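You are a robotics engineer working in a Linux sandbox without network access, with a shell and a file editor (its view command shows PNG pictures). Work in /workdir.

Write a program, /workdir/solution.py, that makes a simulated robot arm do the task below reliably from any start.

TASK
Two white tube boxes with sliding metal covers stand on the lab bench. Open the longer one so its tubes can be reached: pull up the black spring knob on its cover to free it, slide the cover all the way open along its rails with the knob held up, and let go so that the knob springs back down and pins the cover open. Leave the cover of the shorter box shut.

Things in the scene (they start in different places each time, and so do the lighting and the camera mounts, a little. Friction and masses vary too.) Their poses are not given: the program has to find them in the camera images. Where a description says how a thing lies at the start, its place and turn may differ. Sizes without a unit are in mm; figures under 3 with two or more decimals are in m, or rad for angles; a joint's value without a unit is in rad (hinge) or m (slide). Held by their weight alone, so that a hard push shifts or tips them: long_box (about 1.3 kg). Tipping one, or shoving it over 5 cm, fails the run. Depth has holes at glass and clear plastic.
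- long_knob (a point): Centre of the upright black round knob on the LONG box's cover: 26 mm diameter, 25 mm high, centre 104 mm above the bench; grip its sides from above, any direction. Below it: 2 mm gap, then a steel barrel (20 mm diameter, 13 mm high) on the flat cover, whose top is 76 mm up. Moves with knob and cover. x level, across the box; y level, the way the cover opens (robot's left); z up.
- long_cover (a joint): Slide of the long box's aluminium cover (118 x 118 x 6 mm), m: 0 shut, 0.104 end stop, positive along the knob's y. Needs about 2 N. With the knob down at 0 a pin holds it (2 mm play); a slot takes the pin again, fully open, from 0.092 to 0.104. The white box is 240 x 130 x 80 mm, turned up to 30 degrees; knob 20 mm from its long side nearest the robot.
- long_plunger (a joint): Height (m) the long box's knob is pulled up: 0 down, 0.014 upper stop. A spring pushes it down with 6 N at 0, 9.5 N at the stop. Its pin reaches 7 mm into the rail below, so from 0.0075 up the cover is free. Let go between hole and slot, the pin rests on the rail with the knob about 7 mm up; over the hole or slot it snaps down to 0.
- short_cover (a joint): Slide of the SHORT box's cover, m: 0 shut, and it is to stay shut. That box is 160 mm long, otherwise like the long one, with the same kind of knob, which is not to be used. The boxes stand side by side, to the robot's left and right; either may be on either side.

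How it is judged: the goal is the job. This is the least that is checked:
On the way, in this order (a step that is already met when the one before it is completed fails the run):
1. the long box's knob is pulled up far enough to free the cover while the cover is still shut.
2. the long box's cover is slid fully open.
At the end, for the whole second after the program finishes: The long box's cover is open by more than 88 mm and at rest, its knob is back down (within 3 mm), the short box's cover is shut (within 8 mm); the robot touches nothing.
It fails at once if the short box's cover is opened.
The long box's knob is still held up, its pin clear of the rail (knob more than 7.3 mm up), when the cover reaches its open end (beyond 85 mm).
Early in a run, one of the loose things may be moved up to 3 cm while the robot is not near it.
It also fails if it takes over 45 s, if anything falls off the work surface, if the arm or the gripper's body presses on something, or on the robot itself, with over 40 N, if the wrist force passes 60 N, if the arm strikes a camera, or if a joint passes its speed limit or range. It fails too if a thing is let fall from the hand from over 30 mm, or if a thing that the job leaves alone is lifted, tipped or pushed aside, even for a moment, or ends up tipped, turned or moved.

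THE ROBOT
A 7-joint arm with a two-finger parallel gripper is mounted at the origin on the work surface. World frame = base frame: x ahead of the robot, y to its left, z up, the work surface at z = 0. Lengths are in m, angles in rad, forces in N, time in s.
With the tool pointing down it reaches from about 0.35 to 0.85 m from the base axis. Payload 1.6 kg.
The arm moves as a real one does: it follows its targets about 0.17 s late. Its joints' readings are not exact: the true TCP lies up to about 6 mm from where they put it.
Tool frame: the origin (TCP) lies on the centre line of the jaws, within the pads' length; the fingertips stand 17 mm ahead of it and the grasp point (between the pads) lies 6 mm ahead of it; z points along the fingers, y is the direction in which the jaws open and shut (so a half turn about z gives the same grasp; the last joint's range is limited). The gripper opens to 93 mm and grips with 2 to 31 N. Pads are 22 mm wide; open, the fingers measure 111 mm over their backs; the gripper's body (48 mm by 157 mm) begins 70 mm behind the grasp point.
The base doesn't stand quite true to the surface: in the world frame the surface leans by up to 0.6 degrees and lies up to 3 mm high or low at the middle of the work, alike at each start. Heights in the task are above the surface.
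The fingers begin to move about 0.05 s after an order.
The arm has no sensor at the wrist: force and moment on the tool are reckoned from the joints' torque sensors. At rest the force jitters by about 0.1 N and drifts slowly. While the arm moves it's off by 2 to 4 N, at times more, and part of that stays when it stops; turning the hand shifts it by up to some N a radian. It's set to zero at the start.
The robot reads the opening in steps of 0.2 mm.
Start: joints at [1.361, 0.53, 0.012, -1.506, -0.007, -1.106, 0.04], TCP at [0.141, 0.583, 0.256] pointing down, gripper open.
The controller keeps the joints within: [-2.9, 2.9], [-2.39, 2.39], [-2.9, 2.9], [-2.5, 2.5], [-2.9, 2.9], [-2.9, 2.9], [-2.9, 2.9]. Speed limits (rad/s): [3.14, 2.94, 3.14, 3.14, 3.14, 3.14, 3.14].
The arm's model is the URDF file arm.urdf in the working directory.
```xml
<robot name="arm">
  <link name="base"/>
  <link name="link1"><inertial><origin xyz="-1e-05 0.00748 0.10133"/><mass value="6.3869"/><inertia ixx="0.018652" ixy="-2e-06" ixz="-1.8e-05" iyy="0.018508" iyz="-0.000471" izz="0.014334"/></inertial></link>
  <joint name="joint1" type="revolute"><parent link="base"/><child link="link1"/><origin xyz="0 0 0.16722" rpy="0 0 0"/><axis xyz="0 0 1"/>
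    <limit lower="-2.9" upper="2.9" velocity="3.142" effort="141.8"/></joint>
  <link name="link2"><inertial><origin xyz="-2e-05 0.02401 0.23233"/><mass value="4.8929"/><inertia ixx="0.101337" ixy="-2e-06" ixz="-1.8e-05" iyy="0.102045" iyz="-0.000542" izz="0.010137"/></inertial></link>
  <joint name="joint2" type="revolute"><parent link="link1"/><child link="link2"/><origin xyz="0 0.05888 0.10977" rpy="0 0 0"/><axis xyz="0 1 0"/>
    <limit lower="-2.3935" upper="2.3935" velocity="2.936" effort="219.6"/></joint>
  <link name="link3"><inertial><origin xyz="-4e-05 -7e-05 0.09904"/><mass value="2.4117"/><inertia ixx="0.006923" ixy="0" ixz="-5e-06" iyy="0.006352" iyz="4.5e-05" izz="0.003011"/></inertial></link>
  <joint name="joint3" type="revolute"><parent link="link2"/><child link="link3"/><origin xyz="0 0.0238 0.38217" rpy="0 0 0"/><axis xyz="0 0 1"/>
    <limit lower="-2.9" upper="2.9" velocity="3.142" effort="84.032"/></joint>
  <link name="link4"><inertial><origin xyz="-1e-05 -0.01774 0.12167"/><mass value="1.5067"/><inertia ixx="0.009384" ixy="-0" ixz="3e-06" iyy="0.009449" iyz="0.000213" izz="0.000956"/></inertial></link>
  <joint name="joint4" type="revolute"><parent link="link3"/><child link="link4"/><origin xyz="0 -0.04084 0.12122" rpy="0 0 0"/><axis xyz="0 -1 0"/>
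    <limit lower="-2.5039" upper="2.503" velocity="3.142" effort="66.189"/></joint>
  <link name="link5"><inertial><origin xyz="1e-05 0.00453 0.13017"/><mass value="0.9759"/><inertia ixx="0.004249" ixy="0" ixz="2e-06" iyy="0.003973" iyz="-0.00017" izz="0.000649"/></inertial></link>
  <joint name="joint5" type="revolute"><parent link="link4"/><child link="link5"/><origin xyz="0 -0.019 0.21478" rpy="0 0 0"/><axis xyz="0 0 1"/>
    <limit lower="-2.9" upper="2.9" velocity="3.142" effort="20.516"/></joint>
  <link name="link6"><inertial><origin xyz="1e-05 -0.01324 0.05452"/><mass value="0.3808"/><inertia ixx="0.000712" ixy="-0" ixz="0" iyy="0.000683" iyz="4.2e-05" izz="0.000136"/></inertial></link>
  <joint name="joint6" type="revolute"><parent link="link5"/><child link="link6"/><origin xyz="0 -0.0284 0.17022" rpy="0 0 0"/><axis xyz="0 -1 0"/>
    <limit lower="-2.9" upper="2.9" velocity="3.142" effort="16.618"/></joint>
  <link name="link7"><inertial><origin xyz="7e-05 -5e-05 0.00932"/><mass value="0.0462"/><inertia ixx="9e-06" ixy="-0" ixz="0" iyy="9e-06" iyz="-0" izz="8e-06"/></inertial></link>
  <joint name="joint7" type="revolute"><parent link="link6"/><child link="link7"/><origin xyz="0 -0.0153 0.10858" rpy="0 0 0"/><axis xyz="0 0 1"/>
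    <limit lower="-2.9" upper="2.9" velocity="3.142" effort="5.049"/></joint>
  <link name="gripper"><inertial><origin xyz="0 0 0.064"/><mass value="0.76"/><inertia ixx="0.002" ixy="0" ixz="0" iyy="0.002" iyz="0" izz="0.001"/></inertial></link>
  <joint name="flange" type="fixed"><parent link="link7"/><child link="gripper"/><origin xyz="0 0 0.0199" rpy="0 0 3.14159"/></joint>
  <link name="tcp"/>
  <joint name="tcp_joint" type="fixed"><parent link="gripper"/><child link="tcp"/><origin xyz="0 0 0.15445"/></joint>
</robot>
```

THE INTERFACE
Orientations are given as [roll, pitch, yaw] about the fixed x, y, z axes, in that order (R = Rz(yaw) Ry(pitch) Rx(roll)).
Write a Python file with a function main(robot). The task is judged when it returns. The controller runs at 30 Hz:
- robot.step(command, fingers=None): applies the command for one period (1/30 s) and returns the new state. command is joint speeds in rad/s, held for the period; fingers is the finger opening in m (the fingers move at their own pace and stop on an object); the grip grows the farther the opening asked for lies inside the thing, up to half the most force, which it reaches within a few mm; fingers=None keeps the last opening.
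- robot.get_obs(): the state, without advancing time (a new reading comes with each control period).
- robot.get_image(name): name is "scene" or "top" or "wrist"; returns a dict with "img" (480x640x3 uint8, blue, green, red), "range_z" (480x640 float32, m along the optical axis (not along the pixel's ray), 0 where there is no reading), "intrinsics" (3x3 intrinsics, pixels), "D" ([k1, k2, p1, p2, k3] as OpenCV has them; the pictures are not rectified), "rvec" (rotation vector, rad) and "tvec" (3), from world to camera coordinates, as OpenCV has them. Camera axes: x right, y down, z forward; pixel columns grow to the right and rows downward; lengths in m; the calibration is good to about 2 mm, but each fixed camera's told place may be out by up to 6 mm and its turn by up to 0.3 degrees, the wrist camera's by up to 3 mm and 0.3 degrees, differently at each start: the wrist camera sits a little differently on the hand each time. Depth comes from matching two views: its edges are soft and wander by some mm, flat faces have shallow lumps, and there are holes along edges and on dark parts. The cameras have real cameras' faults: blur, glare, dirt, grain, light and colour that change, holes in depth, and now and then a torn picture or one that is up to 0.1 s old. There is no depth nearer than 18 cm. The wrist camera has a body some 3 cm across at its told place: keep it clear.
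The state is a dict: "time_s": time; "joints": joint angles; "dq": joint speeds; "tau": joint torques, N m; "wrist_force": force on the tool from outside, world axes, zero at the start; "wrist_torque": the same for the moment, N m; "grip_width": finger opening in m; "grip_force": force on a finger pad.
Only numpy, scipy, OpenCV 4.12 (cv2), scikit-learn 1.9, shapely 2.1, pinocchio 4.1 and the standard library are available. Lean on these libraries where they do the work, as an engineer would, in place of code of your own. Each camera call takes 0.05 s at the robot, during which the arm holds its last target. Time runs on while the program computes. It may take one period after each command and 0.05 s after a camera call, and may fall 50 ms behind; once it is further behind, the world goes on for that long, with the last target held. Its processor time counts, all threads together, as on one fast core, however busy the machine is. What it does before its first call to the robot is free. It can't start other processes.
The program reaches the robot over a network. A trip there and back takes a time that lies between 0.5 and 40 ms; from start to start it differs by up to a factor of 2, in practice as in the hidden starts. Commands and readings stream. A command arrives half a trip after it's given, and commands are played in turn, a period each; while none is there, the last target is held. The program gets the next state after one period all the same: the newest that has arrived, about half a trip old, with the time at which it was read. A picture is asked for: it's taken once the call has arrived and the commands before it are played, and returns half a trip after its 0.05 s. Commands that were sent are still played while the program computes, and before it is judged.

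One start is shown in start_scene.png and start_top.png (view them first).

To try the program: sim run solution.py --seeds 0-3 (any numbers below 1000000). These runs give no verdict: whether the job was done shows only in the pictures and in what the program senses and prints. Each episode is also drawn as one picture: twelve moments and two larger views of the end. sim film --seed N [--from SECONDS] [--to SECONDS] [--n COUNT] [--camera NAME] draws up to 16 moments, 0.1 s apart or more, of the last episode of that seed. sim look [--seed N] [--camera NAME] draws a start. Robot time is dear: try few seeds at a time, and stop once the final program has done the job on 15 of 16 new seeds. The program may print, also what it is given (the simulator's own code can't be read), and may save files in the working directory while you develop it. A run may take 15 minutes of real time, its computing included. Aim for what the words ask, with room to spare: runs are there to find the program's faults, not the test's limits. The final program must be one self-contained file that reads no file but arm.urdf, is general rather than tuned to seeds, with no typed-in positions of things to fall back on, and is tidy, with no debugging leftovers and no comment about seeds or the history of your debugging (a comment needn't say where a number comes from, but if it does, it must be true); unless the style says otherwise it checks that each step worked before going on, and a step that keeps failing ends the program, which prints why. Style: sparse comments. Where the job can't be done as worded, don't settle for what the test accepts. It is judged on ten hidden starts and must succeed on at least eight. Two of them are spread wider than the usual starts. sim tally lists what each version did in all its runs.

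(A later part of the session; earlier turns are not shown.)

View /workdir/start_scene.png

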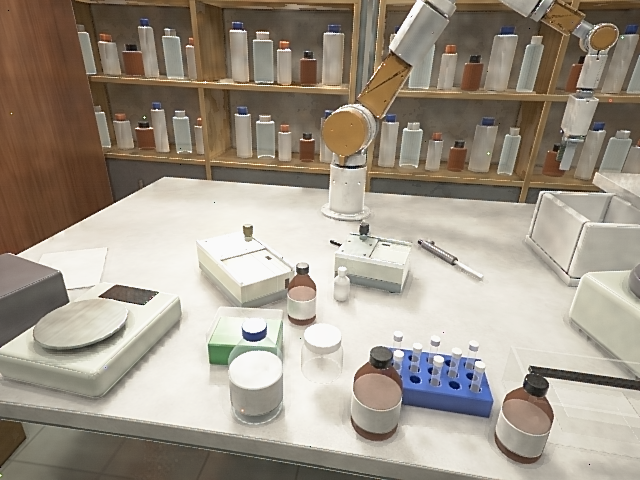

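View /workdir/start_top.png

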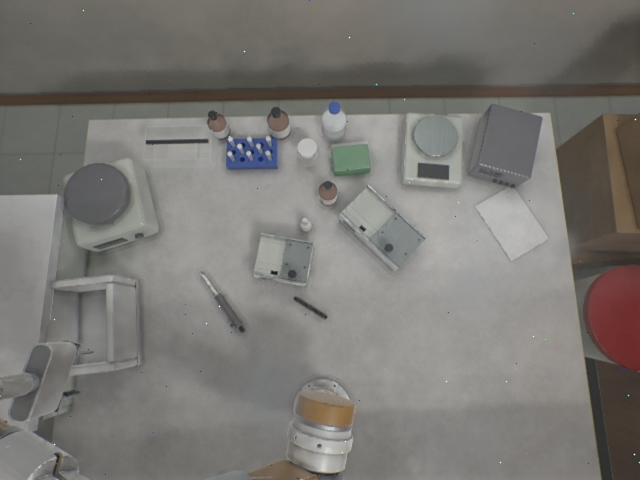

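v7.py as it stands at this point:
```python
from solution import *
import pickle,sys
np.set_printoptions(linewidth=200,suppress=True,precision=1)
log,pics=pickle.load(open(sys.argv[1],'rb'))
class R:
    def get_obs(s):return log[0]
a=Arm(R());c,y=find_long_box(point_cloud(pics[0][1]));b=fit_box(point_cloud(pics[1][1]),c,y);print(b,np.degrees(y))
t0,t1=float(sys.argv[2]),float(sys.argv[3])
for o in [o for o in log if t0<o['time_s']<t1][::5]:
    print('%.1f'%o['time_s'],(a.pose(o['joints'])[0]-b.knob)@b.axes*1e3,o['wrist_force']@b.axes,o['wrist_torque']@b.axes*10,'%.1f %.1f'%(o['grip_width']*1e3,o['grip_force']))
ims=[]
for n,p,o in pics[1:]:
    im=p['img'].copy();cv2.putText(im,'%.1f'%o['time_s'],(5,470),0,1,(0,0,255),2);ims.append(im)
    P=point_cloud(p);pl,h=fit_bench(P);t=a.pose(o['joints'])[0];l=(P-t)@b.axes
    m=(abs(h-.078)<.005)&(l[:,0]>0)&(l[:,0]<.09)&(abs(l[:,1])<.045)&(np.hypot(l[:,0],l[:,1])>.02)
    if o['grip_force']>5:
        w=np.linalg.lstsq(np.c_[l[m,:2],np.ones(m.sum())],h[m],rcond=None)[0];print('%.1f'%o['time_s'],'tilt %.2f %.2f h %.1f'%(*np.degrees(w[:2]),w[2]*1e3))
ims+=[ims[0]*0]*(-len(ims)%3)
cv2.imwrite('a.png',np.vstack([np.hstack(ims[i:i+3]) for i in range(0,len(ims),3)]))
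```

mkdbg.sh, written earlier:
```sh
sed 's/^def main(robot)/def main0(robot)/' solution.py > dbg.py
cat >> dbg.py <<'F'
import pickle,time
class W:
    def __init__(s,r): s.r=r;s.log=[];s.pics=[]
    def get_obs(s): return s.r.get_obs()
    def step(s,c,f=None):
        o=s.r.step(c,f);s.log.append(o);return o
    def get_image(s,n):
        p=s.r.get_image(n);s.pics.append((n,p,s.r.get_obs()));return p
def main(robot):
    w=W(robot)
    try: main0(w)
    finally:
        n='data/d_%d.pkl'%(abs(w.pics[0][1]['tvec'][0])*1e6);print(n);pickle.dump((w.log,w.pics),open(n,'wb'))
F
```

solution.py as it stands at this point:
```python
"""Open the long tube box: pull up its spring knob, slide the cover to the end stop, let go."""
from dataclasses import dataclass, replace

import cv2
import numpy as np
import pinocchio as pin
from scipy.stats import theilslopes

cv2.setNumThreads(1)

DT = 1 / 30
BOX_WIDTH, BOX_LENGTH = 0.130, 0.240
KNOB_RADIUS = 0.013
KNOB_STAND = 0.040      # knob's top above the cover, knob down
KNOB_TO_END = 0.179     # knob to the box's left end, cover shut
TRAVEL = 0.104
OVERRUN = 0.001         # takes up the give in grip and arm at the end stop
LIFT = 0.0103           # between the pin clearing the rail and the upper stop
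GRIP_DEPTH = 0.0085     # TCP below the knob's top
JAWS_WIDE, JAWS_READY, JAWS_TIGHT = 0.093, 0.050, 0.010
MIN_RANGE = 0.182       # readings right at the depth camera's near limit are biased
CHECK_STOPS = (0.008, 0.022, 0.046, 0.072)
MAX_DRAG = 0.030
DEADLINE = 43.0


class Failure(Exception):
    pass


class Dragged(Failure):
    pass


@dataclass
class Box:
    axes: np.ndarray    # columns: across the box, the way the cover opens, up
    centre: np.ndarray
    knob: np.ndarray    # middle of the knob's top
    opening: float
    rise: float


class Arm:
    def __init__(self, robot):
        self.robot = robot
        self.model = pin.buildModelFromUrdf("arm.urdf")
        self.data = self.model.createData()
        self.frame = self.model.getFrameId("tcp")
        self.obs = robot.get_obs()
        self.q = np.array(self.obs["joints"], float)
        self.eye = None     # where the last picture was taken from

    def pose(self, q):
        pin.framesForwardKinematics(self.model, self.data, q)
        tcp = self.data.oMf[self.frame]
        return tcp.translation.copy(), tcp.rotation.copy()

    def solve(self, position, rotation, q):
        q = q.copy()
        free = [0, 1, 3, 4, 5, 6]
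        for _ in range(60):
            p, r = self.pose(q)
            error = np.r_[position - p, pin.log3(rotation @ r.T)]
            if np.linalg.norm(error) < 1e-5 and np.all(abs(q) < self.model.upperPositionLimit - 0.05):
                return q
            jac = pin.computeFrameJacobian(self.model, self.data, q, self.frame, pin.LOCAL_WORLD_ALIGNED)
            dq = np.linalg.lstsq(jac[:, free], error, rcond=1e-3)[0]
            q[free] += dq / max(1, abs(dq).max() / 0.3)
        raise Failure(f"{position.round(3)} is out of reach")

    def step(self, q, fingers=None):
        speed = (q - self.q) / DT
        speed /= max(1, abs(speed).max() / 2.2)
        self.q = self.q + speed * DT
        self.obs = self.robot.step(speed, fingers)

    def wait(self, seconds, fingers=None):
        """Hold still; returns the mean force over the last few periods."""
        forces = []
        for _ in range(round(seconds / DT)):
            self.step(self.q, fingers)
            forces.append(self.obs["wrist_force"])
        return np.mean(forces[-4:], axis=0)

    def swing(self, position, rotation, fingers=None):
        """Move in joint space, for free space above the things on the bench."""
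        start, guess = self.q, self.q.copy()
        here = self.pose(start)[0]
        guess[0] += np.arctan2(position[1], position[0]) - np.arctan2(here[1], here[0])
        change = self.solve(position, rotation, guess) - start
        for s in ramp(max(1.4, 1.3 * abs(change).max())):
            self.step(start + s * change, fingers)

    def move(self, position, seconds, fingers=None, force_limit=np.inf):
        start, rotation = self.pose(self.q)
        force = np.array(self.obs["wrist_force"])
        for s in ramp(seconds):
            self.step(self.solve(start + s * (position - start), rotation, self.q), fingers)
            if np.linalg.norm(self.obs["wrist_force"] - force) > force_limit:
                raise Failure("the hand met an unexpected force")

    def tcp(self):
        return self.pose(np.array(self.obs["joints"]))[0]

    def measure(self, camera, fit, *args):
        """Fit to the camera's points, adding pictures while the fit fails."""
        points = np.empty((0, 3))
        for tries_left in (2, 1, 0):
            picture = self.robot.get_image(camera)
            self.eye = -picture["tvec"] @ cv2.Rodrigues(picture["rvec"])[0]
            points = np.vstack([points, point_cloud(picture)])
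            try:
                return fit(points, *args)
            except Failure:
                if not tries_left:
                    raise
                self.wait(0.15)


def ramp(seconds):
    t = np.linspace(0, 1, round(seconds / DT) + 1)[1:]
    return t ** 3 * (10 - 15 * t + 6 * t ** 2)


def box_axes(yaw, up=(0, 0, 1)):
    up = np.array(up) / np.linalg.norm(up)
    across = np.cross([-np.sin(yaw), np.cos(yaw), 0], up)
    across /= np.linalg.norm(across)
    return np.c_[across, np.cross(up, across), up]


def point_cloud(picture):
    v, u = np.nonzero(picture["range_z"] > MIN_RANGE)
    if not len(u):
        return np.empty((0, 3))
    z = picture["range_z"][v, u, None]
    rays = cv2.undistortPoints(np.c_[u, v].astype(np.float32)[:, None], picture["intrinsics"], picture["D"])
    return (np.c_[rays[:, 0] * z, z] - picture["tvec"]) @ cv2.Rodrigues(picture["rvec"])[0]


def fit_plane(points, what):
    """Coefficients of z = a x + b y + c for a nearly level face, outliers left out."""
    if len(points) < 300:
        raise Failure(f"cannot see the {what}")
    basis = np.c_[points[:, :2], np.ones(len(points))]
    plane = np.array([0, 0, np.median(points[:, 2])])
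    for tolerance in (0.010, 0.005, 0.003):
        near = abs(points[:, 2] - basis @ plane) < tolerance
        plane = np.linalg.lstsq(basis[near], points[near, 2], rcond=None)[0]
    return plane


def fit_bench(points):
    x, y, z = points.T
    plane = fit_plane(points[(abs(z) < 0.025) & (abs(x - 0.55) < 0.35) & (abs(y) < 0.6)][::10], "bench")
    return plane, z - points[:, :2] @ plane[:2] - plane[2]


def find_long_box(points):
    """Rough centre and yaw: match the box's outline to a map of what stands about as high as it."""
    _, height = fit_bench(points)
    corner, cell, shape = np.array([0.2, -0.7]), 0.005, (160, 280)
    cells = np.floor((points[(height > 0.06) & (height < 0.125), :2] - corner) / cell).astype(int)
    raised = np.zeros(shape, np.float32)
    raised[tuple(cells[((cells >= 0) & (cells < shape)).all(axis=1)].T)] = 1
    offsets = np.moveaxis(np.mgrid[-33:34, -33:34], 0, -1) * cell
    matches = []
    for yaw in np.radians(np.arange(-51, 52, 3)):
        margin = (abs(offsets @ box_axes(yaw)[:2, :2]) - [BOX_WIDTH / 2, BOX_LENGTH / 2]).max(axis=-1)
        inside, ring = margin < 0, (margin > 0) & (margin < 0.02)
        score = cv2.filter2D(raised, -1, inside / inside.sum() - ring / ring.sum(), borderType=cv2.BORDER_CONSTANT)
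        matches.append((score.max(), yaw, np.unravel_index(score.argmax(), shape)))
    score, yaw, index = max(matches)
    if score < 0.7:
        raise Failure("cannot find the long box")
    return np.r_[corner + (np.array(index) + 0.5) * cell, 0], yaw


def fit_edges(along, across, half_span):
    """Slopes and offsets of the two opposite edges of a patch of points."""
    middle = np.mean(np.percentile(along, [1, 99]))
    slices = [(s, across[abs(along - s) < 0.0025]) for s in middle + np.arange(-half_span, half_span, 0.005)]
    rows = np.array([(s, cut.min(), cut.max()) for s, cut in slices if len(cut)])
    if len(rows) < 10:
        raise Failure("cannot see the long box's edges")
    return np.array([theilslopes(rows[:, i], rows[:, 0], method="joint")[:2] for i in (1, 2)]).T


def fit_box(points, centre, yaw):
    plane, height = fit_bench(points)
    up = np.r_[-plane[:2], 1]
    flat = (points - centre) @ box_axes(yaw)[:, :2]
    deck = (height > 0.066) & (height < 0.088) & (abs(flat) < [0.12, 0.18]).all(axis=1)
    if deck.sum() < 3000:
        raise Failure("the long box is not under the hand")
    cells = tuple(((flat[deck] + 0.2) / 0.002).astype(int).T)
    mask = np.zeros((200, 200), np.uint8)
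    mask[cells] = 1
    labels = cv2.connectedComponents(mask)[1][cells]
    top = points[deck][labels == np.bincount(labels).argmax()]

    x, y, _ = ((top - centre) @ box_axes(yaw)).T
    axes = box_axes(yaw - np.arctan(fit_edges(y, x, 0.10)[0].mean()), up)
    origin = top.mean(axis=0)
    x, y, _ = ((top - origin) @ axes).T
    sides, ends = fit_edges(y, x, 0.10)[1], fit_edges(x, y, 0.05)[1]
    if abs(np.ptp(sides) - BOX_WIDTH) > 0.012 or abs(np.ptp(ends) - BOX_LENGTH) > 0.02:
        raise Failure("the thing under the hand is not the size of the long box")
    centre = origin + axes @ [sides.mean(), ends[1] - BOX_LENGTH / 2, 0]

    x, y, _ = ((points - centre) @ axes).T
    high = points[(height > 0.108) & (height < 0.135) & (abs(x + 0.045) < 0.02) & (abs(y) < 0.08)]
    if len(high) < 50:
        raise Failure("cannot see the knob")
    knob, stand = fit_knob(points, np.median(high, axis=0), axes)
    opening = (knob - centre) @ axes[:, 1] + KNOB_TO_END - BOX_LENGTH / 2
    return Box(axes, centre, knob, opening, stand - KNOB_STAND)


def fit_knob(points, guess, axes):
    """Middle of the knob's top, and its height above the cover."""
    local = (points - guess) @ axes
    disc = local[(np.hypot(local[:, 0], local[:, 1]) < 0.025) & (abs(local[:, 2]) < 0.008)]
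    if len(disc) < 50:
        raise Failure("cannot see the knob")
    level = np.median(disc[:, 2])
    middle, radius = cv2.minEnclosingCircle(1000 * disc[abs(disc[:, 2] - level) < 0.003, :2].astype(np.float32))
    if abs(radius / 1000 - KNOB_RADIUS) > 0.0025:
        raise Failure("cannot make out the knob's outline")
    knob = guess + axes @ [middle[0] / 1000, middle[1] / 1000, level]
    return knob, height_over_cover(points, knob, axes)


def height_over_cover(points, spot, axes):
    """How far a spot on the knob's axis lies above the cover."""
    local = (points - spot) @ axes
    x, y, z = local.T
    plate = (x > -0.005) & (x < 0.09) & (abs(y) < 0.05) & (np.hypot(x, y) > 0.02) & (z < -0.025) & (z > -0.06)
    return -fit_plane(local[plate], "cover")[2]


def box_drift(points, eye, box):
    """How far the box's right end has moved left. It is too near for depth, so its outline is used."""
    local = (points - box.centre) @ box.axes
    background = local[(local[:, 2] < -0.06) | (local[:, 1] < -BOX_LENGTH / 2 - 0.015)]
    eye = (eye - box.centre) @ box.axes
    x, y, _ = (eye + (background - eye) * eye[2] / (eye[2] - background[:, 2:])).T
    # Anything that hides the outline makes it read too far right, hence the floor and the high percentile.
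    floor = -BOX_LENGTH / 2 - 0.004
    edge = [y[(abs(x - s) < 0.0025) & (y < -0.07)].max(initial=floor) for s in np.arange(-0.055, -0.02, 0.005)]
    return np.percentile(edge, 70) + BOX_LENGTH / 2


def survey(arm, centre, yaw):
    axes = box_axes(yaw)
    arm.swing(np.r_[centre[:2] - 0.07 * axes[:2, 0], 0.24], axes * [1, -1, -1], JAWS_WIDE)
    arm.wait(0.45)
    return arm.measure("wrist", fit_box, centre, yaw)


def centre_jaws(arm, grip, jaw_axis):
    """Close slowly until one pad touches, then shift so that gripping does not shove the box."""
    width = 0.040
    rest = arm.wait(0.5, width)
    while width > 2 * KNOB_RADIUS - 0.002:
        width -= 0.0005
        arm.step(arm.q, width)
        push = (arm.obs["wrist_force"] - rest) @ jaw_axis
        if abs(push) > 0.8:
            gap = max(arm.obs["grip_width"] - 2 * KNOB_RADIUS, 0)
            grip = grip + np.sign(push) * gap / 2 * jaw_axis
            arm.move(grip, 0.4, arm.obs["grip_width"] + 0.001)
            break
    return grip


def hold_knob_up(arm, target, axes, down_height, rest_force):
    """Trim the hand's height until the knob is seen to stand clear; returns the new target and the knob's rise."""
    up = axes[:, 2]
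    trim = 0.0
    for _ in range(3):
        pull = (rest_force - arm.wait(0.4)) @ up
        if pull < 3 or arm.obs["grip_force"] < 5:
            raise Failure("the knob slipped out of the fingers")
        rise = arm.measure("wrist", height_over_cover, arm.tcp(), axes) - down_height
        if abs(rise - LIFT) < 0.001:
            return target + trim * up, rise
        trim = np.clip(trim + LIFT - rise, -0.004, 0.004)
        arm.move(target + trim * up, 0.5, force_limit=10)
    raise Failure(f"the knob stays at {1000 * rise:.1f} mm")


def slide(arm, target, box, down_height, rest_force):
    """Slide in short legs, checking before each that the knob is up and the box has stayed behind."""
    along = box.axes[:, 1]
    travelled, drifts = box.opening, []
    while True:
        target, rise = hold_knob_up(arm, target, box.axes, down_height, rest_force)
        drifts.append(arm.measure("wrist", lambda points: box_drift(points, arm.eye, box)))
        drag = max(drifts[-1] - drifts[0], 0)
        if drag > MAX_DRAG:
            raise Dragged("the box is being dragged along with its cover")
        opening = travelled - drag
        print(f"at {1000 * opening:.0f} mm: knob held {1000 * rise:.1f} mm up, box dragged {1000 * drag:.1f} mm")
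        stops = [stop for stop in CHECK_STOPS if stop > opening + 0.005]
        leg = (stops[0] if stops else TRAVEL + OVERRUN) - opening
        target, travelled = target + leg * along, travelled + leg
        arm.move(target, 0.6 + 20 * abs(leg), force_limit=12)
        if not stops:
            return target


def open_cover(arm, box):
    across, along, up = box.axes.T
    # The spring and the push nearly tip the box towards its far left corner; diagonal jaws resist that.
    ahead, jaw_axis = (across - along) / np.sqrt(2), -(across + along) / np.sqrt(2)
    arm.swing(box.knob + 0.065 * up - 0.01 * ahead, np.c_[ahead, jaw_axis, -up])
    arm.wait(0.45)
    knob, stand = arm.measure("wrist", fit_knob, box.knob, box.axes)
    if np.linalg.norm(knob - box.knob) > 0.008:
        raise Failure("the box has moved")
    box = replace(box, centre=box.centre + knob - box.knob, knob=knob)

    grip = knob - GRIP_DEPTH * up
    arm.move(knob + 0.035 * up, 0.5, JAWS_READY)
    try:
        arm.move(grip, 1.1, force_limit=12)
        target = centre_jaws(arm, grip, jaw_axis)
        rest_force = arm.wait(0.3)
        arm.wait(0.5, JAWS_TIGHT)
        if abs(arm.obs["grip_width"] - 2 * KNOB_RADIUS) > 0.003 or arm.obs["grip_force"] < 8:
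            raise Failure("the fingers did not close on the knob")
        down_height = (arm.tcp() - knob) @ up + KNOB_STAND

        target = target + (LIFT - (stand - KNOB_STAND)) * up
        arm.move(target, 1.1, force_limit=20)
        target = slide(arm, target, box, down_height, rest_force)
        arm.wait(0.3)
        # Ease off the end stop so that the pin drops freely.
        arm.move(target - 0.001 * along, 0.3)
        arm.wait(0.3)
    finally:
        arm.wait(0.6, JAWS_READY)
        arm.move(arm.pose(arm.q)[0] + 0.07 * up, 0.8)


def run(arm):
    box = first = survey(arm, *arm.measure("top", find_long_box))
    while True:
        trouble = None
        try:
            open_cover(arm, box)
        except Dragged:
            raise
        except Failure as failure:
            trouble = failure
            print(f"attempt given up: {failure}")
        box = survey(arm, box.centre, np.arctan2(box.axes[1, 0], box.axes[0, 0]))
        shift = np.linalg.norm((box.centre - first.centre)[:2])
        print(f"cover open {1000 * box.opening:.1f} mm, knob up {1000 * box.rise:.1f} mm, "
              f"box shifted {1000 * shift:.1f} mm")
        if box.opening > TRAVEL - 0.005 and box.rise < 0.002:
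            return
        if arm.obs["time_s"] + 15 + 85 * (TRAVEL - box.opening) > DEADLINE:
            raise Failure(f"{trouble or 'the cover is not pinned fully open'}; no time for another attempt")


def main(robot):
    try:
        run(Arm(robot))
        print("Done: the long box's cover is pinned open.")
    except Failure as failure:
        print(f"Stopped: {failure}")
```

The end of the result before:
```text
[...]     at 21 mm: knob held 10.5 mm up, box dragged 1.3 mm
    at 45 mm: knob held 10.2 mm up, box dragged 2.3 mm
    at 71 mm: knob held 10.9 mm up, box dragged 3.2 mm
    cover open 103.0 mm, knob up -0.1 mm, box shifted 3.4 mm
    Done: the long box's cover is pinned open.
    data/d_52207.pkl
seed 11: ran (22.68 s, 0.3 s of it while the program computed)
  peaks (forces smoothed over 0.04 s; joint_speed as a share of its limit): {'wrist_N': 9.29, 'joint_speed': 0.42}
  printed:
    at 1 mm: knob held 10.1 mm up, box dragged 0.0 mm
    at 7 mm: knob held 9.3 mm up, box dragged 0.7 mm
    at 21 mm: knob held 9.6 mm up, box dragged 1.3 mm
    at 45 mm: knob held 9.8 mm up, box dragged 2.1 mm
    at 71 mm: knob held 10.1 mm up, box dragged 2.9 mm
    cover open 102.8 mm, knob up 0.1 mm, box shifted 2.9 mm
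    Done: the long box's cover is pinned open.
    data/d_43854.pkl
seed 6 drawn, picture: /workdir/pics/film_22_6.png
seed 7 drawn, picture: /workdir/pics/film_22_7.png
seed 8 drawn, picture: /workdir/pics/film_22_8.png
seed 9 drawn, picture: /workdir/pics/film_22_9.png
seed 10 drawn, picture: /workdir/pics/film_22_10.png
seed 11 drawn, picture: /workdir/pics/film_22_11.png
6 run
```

```bash
cd /workdir; cat > v8.py <<'E'
from solution import *
import pickle,sys
np.set_printoptions(linewidth=200,suppress=True,precision=1)
rows=[]
for n in (44532,65577,56739,5497,52207,43854,60770):
    log,pics=pickle.load(open(f'data/d_{n}.pkl','rb'))
    class R:
        def get_obs(s):return log[0]
    a=Arm(R());c,y=find_long_box(point_cloud(pics[0][1]));b=fit_box(point_cloud(pics[1][1]),c,y)
    k,st=fit_knob(point_cloud(pics[2][1]),b.knob,b.axes);print(n,'dknob',(k-b.knob)@b.axes*1e3,'centre z',(b.centre-b.knob)@b.axes*1e3,'yaw',np.degrees(y));b=replace(b,centre=b.centre+k-b.knob,knob=k)
    H=[(p,o) for _,p,o in pics if o['grip_force']>5]
    for dz in (0,-.004,-.007):
        bb=replace(b,centre=b.centre+b.axes[:,2]*dz)
        print(dz,np.array([box_drift(point_cloud(p),-p['tvec']@cv2.Rodrigues(p['rvec'])[0],bb) for p,o in H])*1e3)
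    hs=[]
    for p,o in H:
        P=point_cloud(p);pl,h=fit_bench(P);l=(P-a.pose(o['joints'])[0])@b.axes
        m=(abs(h-.078)<.005)&(l[:,0]>0)&(l[:,0]<.09)&(abs(l[:,1])<.045)&(np.hypot(l[:,0],l[:,1])>.02)
        hs.append((np.linalg.lstsq(np.c_[l[m,:2],np.ones(m.sum())],h[m],rcond=None)[0][2]*1e3-76.4,m.sum()/1e3))
    print('box rise, kpts',*np.array(hs).T)
    rows.append(np.vstack([cv2.resize(p['img'][260:390,255:375],None,fx=2.2,fy=2.2,interpolation=cv2.INTER_CUBIC) for p,o in (H[0],H[-1])]+[cv2.resize(pics[-1][1]['img'][:300,100:540],(264,180))]))
cv2.imwrite('a.png',np.hstack(rows))
E
python v8.py
```

View /workdir/a.png

```text
44532 dknob [ 0.5 -1.5  0.4] centre z [ 45.2  59.  -43. ] yaw 9.0
0 [-0.2 -0.1  0.9  0.9  1.   1.5  1.4  2.5  2.5  3.3  3.4  3.4]
-0.004 [-0.3 -0.3  0.5  0.5  0.5  0.8  0.7  1.3  1.3  1.6  1.5  1.5]
-0.007 [-0.4 -0.5  0.2  0.2  0.2  0.2  0.2  0.4  0.4  0.2  0.1  0.2]
box rise, kpts [0.7 0.8 1.8 1.9 1.8 1.6 1.7 1.3 1.4 0.9 1.1 1. ] [10.8 10.9 10.  11.9 12.  12.9 12.8 13.5 13.6 14.2 11.8 12. ]
65577 dknob [ 1.6 -1.5  0. ] centre z [ 45.   59.  -42.9] yaw -45.0
0 [0.4 0.4 1.2 1.3 1.  1.7 1.7 2.7 2.7 3.6 3.6 3.6]
-0.004 [0.2 0.2 0.8 0.9 0.6 1.  1.  1.6 1.6 1.9 1.8 1.8]
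-0.007 [0.  0.  0.5 0.6 0.2 0.6 0.6 0.7 0.7 0.6 0.5 0.5]
box rise, kpts [0.5 0.5 1.9 2.  2.1 1.7 1.8 1.2 1.3 0.8 0.9 0.9] [10.9 11.1  9.3 11.3 11.5 12.8 12.5 13.6 14.  14.7 12.1 12. ]
56739 dknob [ 2.2 -1.3 -0.1] centre z [ 44.6  58.3 -42.9] yaw 0.0
0 [0.7 0.7 1.4 1.1 1.1 1.8 1.9 2.8 2.7 2.8 3.6 3.6]
-0.004 [0.5 0.5 1.1 0.7 0.6 1.2 1.2 1.7 1.6 1.6 1.9 1.9]
-0.007 [0.4 0.4 0.8 0.2 0.3 0.7 0.6 0.8 0.7 0.7 0.6 0.6]
box rise, kpts [1.1 1.1 2.8 3.1 3.  3.  2.9 1.9 2.  2.  1.5 1.6] [10.3 10.4  8.  11.8 11.9 12.4 12.4 15.  12.9 12.9 13.4 13.2]
5497 dknob [-0.5 -1.5  0. ] centre z [ 44.8  59.  -42.8] yaw 18.0
0 [1.3 1.3 2.6 2.6 2.9 2.9 3.7 3.7 4.5 4.5]
-0.004 [1.1 1.1 2.1 2.1 2.3 2.2 2.5 2.5 2.7 2.7]
-0.007 [1.  1.  1.8 1.8 1.8 1.7 1.6 1.6 1.4 1.4]
box rise, kpts [0.2 0.3 1.  1.  0.9 0.9 0.6 0.6 0.3 0.3] [11.7 11.6 11.6 11.7 11.6 11.5 11.9 11.8 12.5 12.4]
52207 dknob [ 2.9 -1.6  0.1] centre z [ 44.6  58.5 -42.9] yaw -14.999999999999998
0 [0.8 0.9 1.8 1.7 1.5 2.2 2.2 3.2 3.2 3.2 4.1 4.1]
-0.004 [0.6 0.7 1.5 1.3 1.  1.6 1.5 2.  2.  2.  2.3 2.3]
-0.007 [0.5 0.6 1.1 0.9 0.7 1.1 1.1 1.1 1.1 1.2 1.  1. ]
box rise, kpts [0.5 0.7 2.2 2.3 2.3 2.2 2.2 1.4 1.5 1.4 1.  0.9] [10.9 10.9  8.9 11.8 11.9 12.8 12.8 14.7 12.5 12.6 13.4 13.3]
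43854 dknob [ 1.4 -0.1 -0.1] centre z [ 45.   58.4 -42.7] yaw -14.999999999999998
0 [1.6 1.6 2.2 2.3 2.9 2.9 3.7 3.7 4.4 4.4]
-0.004 [1.4 1.3 1.9 1.9 2.2 2.2 2.5 2.5 2.7 2.7]
-0.007 [1.2 1.2 1.3 1.5 1.7 1.7 1.6 1.6 1.3 1.4]
box rise, kpts [0.5 0.5 1.5 1.4 1.2 1.2 1.1 1.1 0.8 0.8] [11.6 11.7 10.8 10.9 11.5 11.4 11.7 11.7 12.1 12.1]
60770 dknob [ 0.9 -1.6  0.6] centre z [ 44.6  60.2 -43. ] yaw -12.000000000000002
0 [-0.9 -0.9  0.2  0.2  0.2  0.6  0.6  1.3  1.3  1.9  1.9  1.9]
-0.004 [-1.1 -1.1 -0.2 -0.2 -0.2 -0.1 -0.   0.1  0.1  0.1  0.   0.1]
-0.007 [-1.2 -1.2 -0.4 -0.5 -0.5 -0.6 -0.6 -0.8 -0.8 -1.2 -1.3 -1.3]
box rise, kpts [0.7 0.7 2.1 2.3 2.3 2.1 2.1 1.8 1.8 1.4 1.4 1.4] [ 9.8  9.8  8.7 11.3 11.4 12.5 12.5 13.3 13.3 14.  11.8 11.7]
```

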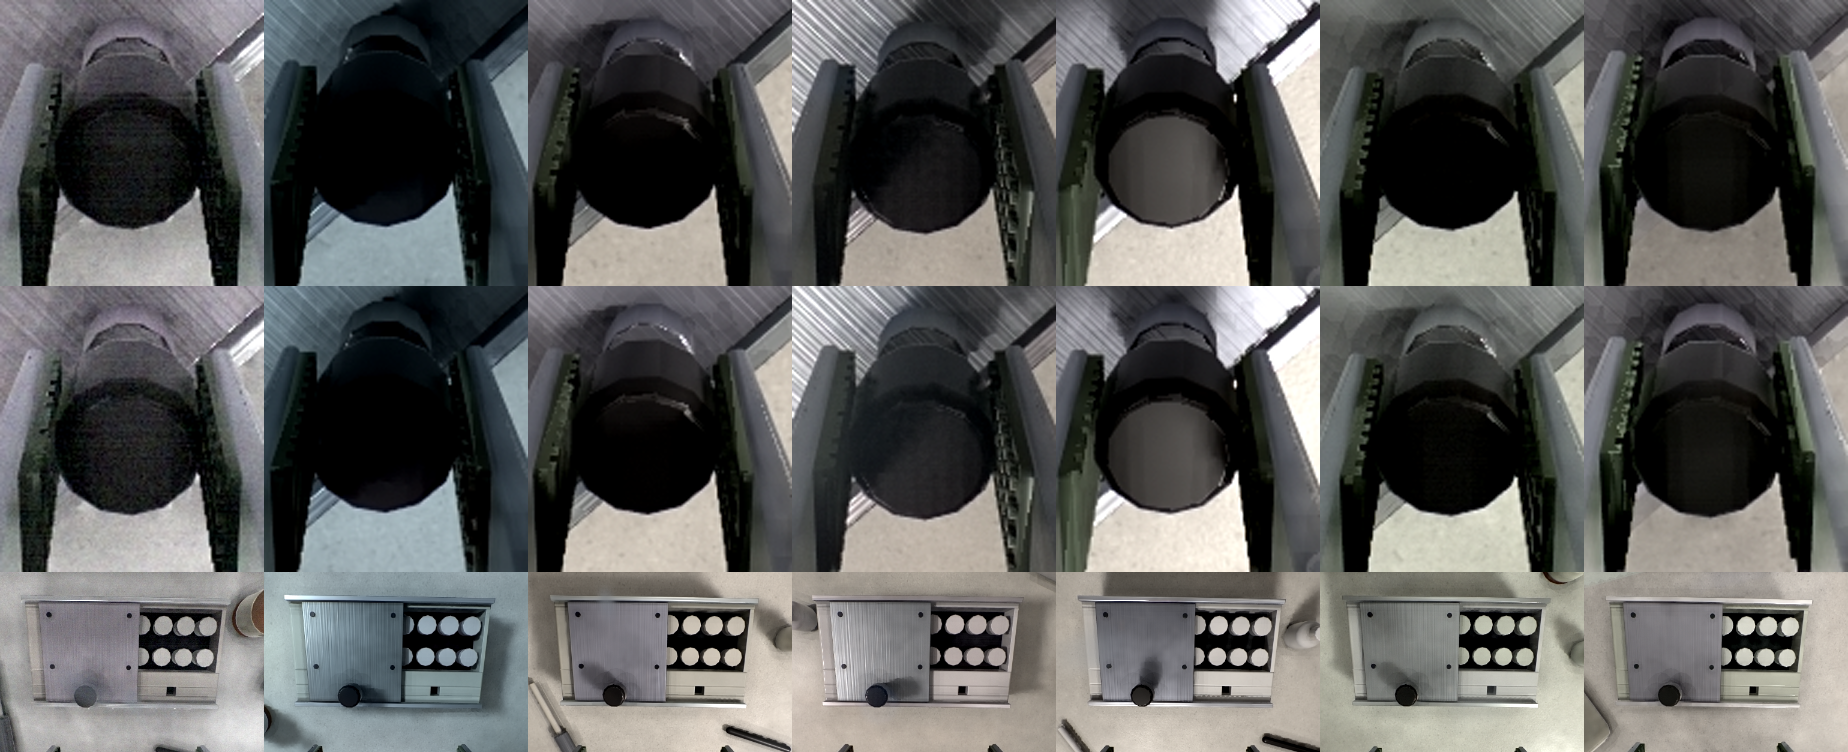

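```bash
cd /workdir; python - <<'E'
s=open('solution.py').read()
def rep(a,b):
    global s
    assert s.count(a)==1,a
    s=s.replace(a,b)
rep('''LIFT = 0.0103           # between the pin clearing the rail and the upper stop
''','''LIFT = 0.0107           # between the pin clearing the rail and the upper stop
FIRST_PULL = 0.0117     # higher, as the box rocks up a little when the slide begins
JAW_ANGLE = np.radians(33)
''')
rep("abs(rise - LIFT) < 0.001:","abs(rise - LIFT) < 0.0012:")
rep("    for _ in range(3):\n        pull","    for _ in range(4):\n        pull")
rep("(LIFT - (stand","(FIRST_PULL - (stand")
rep('''    ahead, jaw_axis = (across - along) / np.sqrt(2), -(across + along) / np.sqrt(2)
''','''    jaw_axis = -np.cos(JAW_ANGLE) * across - np.sin(JAW_ANGLE) * along
    ahead = np.cross(up, jaw_axis)
''')
rep("np.arange(-51, 52, 3)","np.arange(-72, 73, 3)")
rep('''    local = (points - box.centre) @ box.axes
    background = local[(local[:, 2] < -0.06) |''','''    rim = box.centre - RIM_DEPTH * box.axes[:, 2]
    local = (points - rim) @ box.axes
    background = local[(local[:, 2] < -0.055) |''')
rep("eye = (eye - box.centre) @","eye = (eye - rim) @")
rep("TRAVEL = 0.104\n","RIM_DEPTH = 0.006       # top of the end wall below the mean level of the box's top\nTRAVEL = 0.104\n")
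rep("OVERRUN = 0.001 ","OVERRUN = 0.002 ")
open('solution.py','w').write(s)
E
sh mkdbg.sh; sim run dbg.py --seeds 4;  sim run dbg.py --seeds 8; sed -i 's/for n in (.*):/for n in (56739,60770):/; s/(0,-.004,-.007)/(0,)/' v8.py; python v8.py; python v7.py data/d_56739.pkl 0 0
```

```text
seed 4: ran (22.6 s, 0.29 s of it while the program computed)
  peaks (forces smoothed over 0.04 s; joint_speed as a share of its limit): {'wrist_N': 9.65, 'joint_speed': 0.42}
  printed:
    at -1 mm: knob held 10.6 mm up, box dragged 0.0 mm
    at 8 mm: knob held 9.6 mm up, box dragged 0.4 mm
    at 22 mm: knob held 10.4 mm up, box dragged 0.0 mm
    at 46 mm: knob held 11.0 mm up, box dragged 0.0 mm
    at 72 mm: knob held 11.4 mm up, box dragged 0.0 mm
    cover open 102.9 mm, knob up 0.1 mm, box shifted 3.1 mm
    Done: the long box's cover is pinned open.
    data/d_60770.pkl
seed 4 drawn, picture: /workdir/pics/film_23_4.png
1 run
seed 8: ran (25.74 s, 0.3 s of it while the program computed)
  peaks (forces smoothed over 0.04 s; joint_speed as a share of its limit): {'wrist_N': 9.69, 'joint_speed': 0.44}
  printed:
    at 0 mm: knob held 10.9 mm up, box dragged 0.0 mm
    at 6 mm: knob held 10.5 mm up, box dragged 1.7 mm
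    at 22 mm: knob held 10.2 mm up, box dragged 1.8 mm
    at 45 mm: knob held 11.8 mm up, box dragged 2.8 mm
    at 57 mm: knob held 10.6 mm up, box dragged 18.2 mm
    at 72 mm: knob held 10.7 mm up, box dragged 18.6 mm
    cover open 102.4 mm, knob up -0.1 mm, box shifted 19.6 mm
    Done: the long box's cover is pinned open.
    data/d_56739.pkl
seed 8 drawn, picture: /workdir/pics/film_24_8.png
1 run
56739 dknob [ 3.  -1.7 -0.1] centre z [ 44.8  58.8 -42.9] yaw 0.0
0 [ 0.5  0.3  2.2  2.1  2.1  2.1  2.1  3.2  3.2 18.6 18.5 18.5 19.  18.9]
box rise, kpts [1.1 1.1 3.9 4.1 4.2 4.4 4.5 3.  3.  2.4 2.5 2.5 2.4 2.4] [14.4 14.3 10.3 13.5 13.6 13.6 13.5 16.3 16.3 18.1 15.5 15.4 15.3 15.5]
60770 dknob [ 0.5 -1.7  0.6] centre z [ 44.6  60.2 -43. ] yaw -12.000000000000002
0 [-0.8 -0.6 -0.1 -0.2 -0.7 -0.7 -1.  -0.9 -1.3 -1.3]
box rise, kpts [1.2 1.3 2.5 2.6 1.8 1.8 1.4 1.4 1.1 1.1] [14.  14.  12.4 12.4 14.  14.1 15.  14.9 15.5 15.5]
Box(axes=array([[ 1.,  0., -0.],
       [-0.,  1., -0.],
       [ 0.,  0.,  1.]]), centre=array([0.4, 0.2, 0.1]), knob=array([0.4, 0.2, 0.1]), opening=np.float64(0.00021951987372903492), rise=np.float64(-4.6716645402879176e-05)) 0.0
9.6 tilt -0.44 0.11 h 77.5
9.6 tilt -0.44 0.11 h 77.5
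10.8 tilt -0.68 -0.65 h 80.3
11.8 tilt -0.60 -0.88 h 80.5
11.9 tilt -0.63 -0.91 h 80.6
13.2 tilt -0.87 -0.98 h 80.8
13.3 tilt -0.91 -0.90 h 80.9
14.8 tilt -0.95 -0.43 h 79.4
14.8 tilt -0.94 -0.46 h 79.4
16.4 tilt -1.31 0.15 h 78.8
17.4 tilt -1.45 0.19 h 78.9
17.4 tilt -1.45 0.23 h 78.9
18.8 tilt -1.41 0.25 h 78.8
18.8 tilt -1.42 0.27 h 78.8
```

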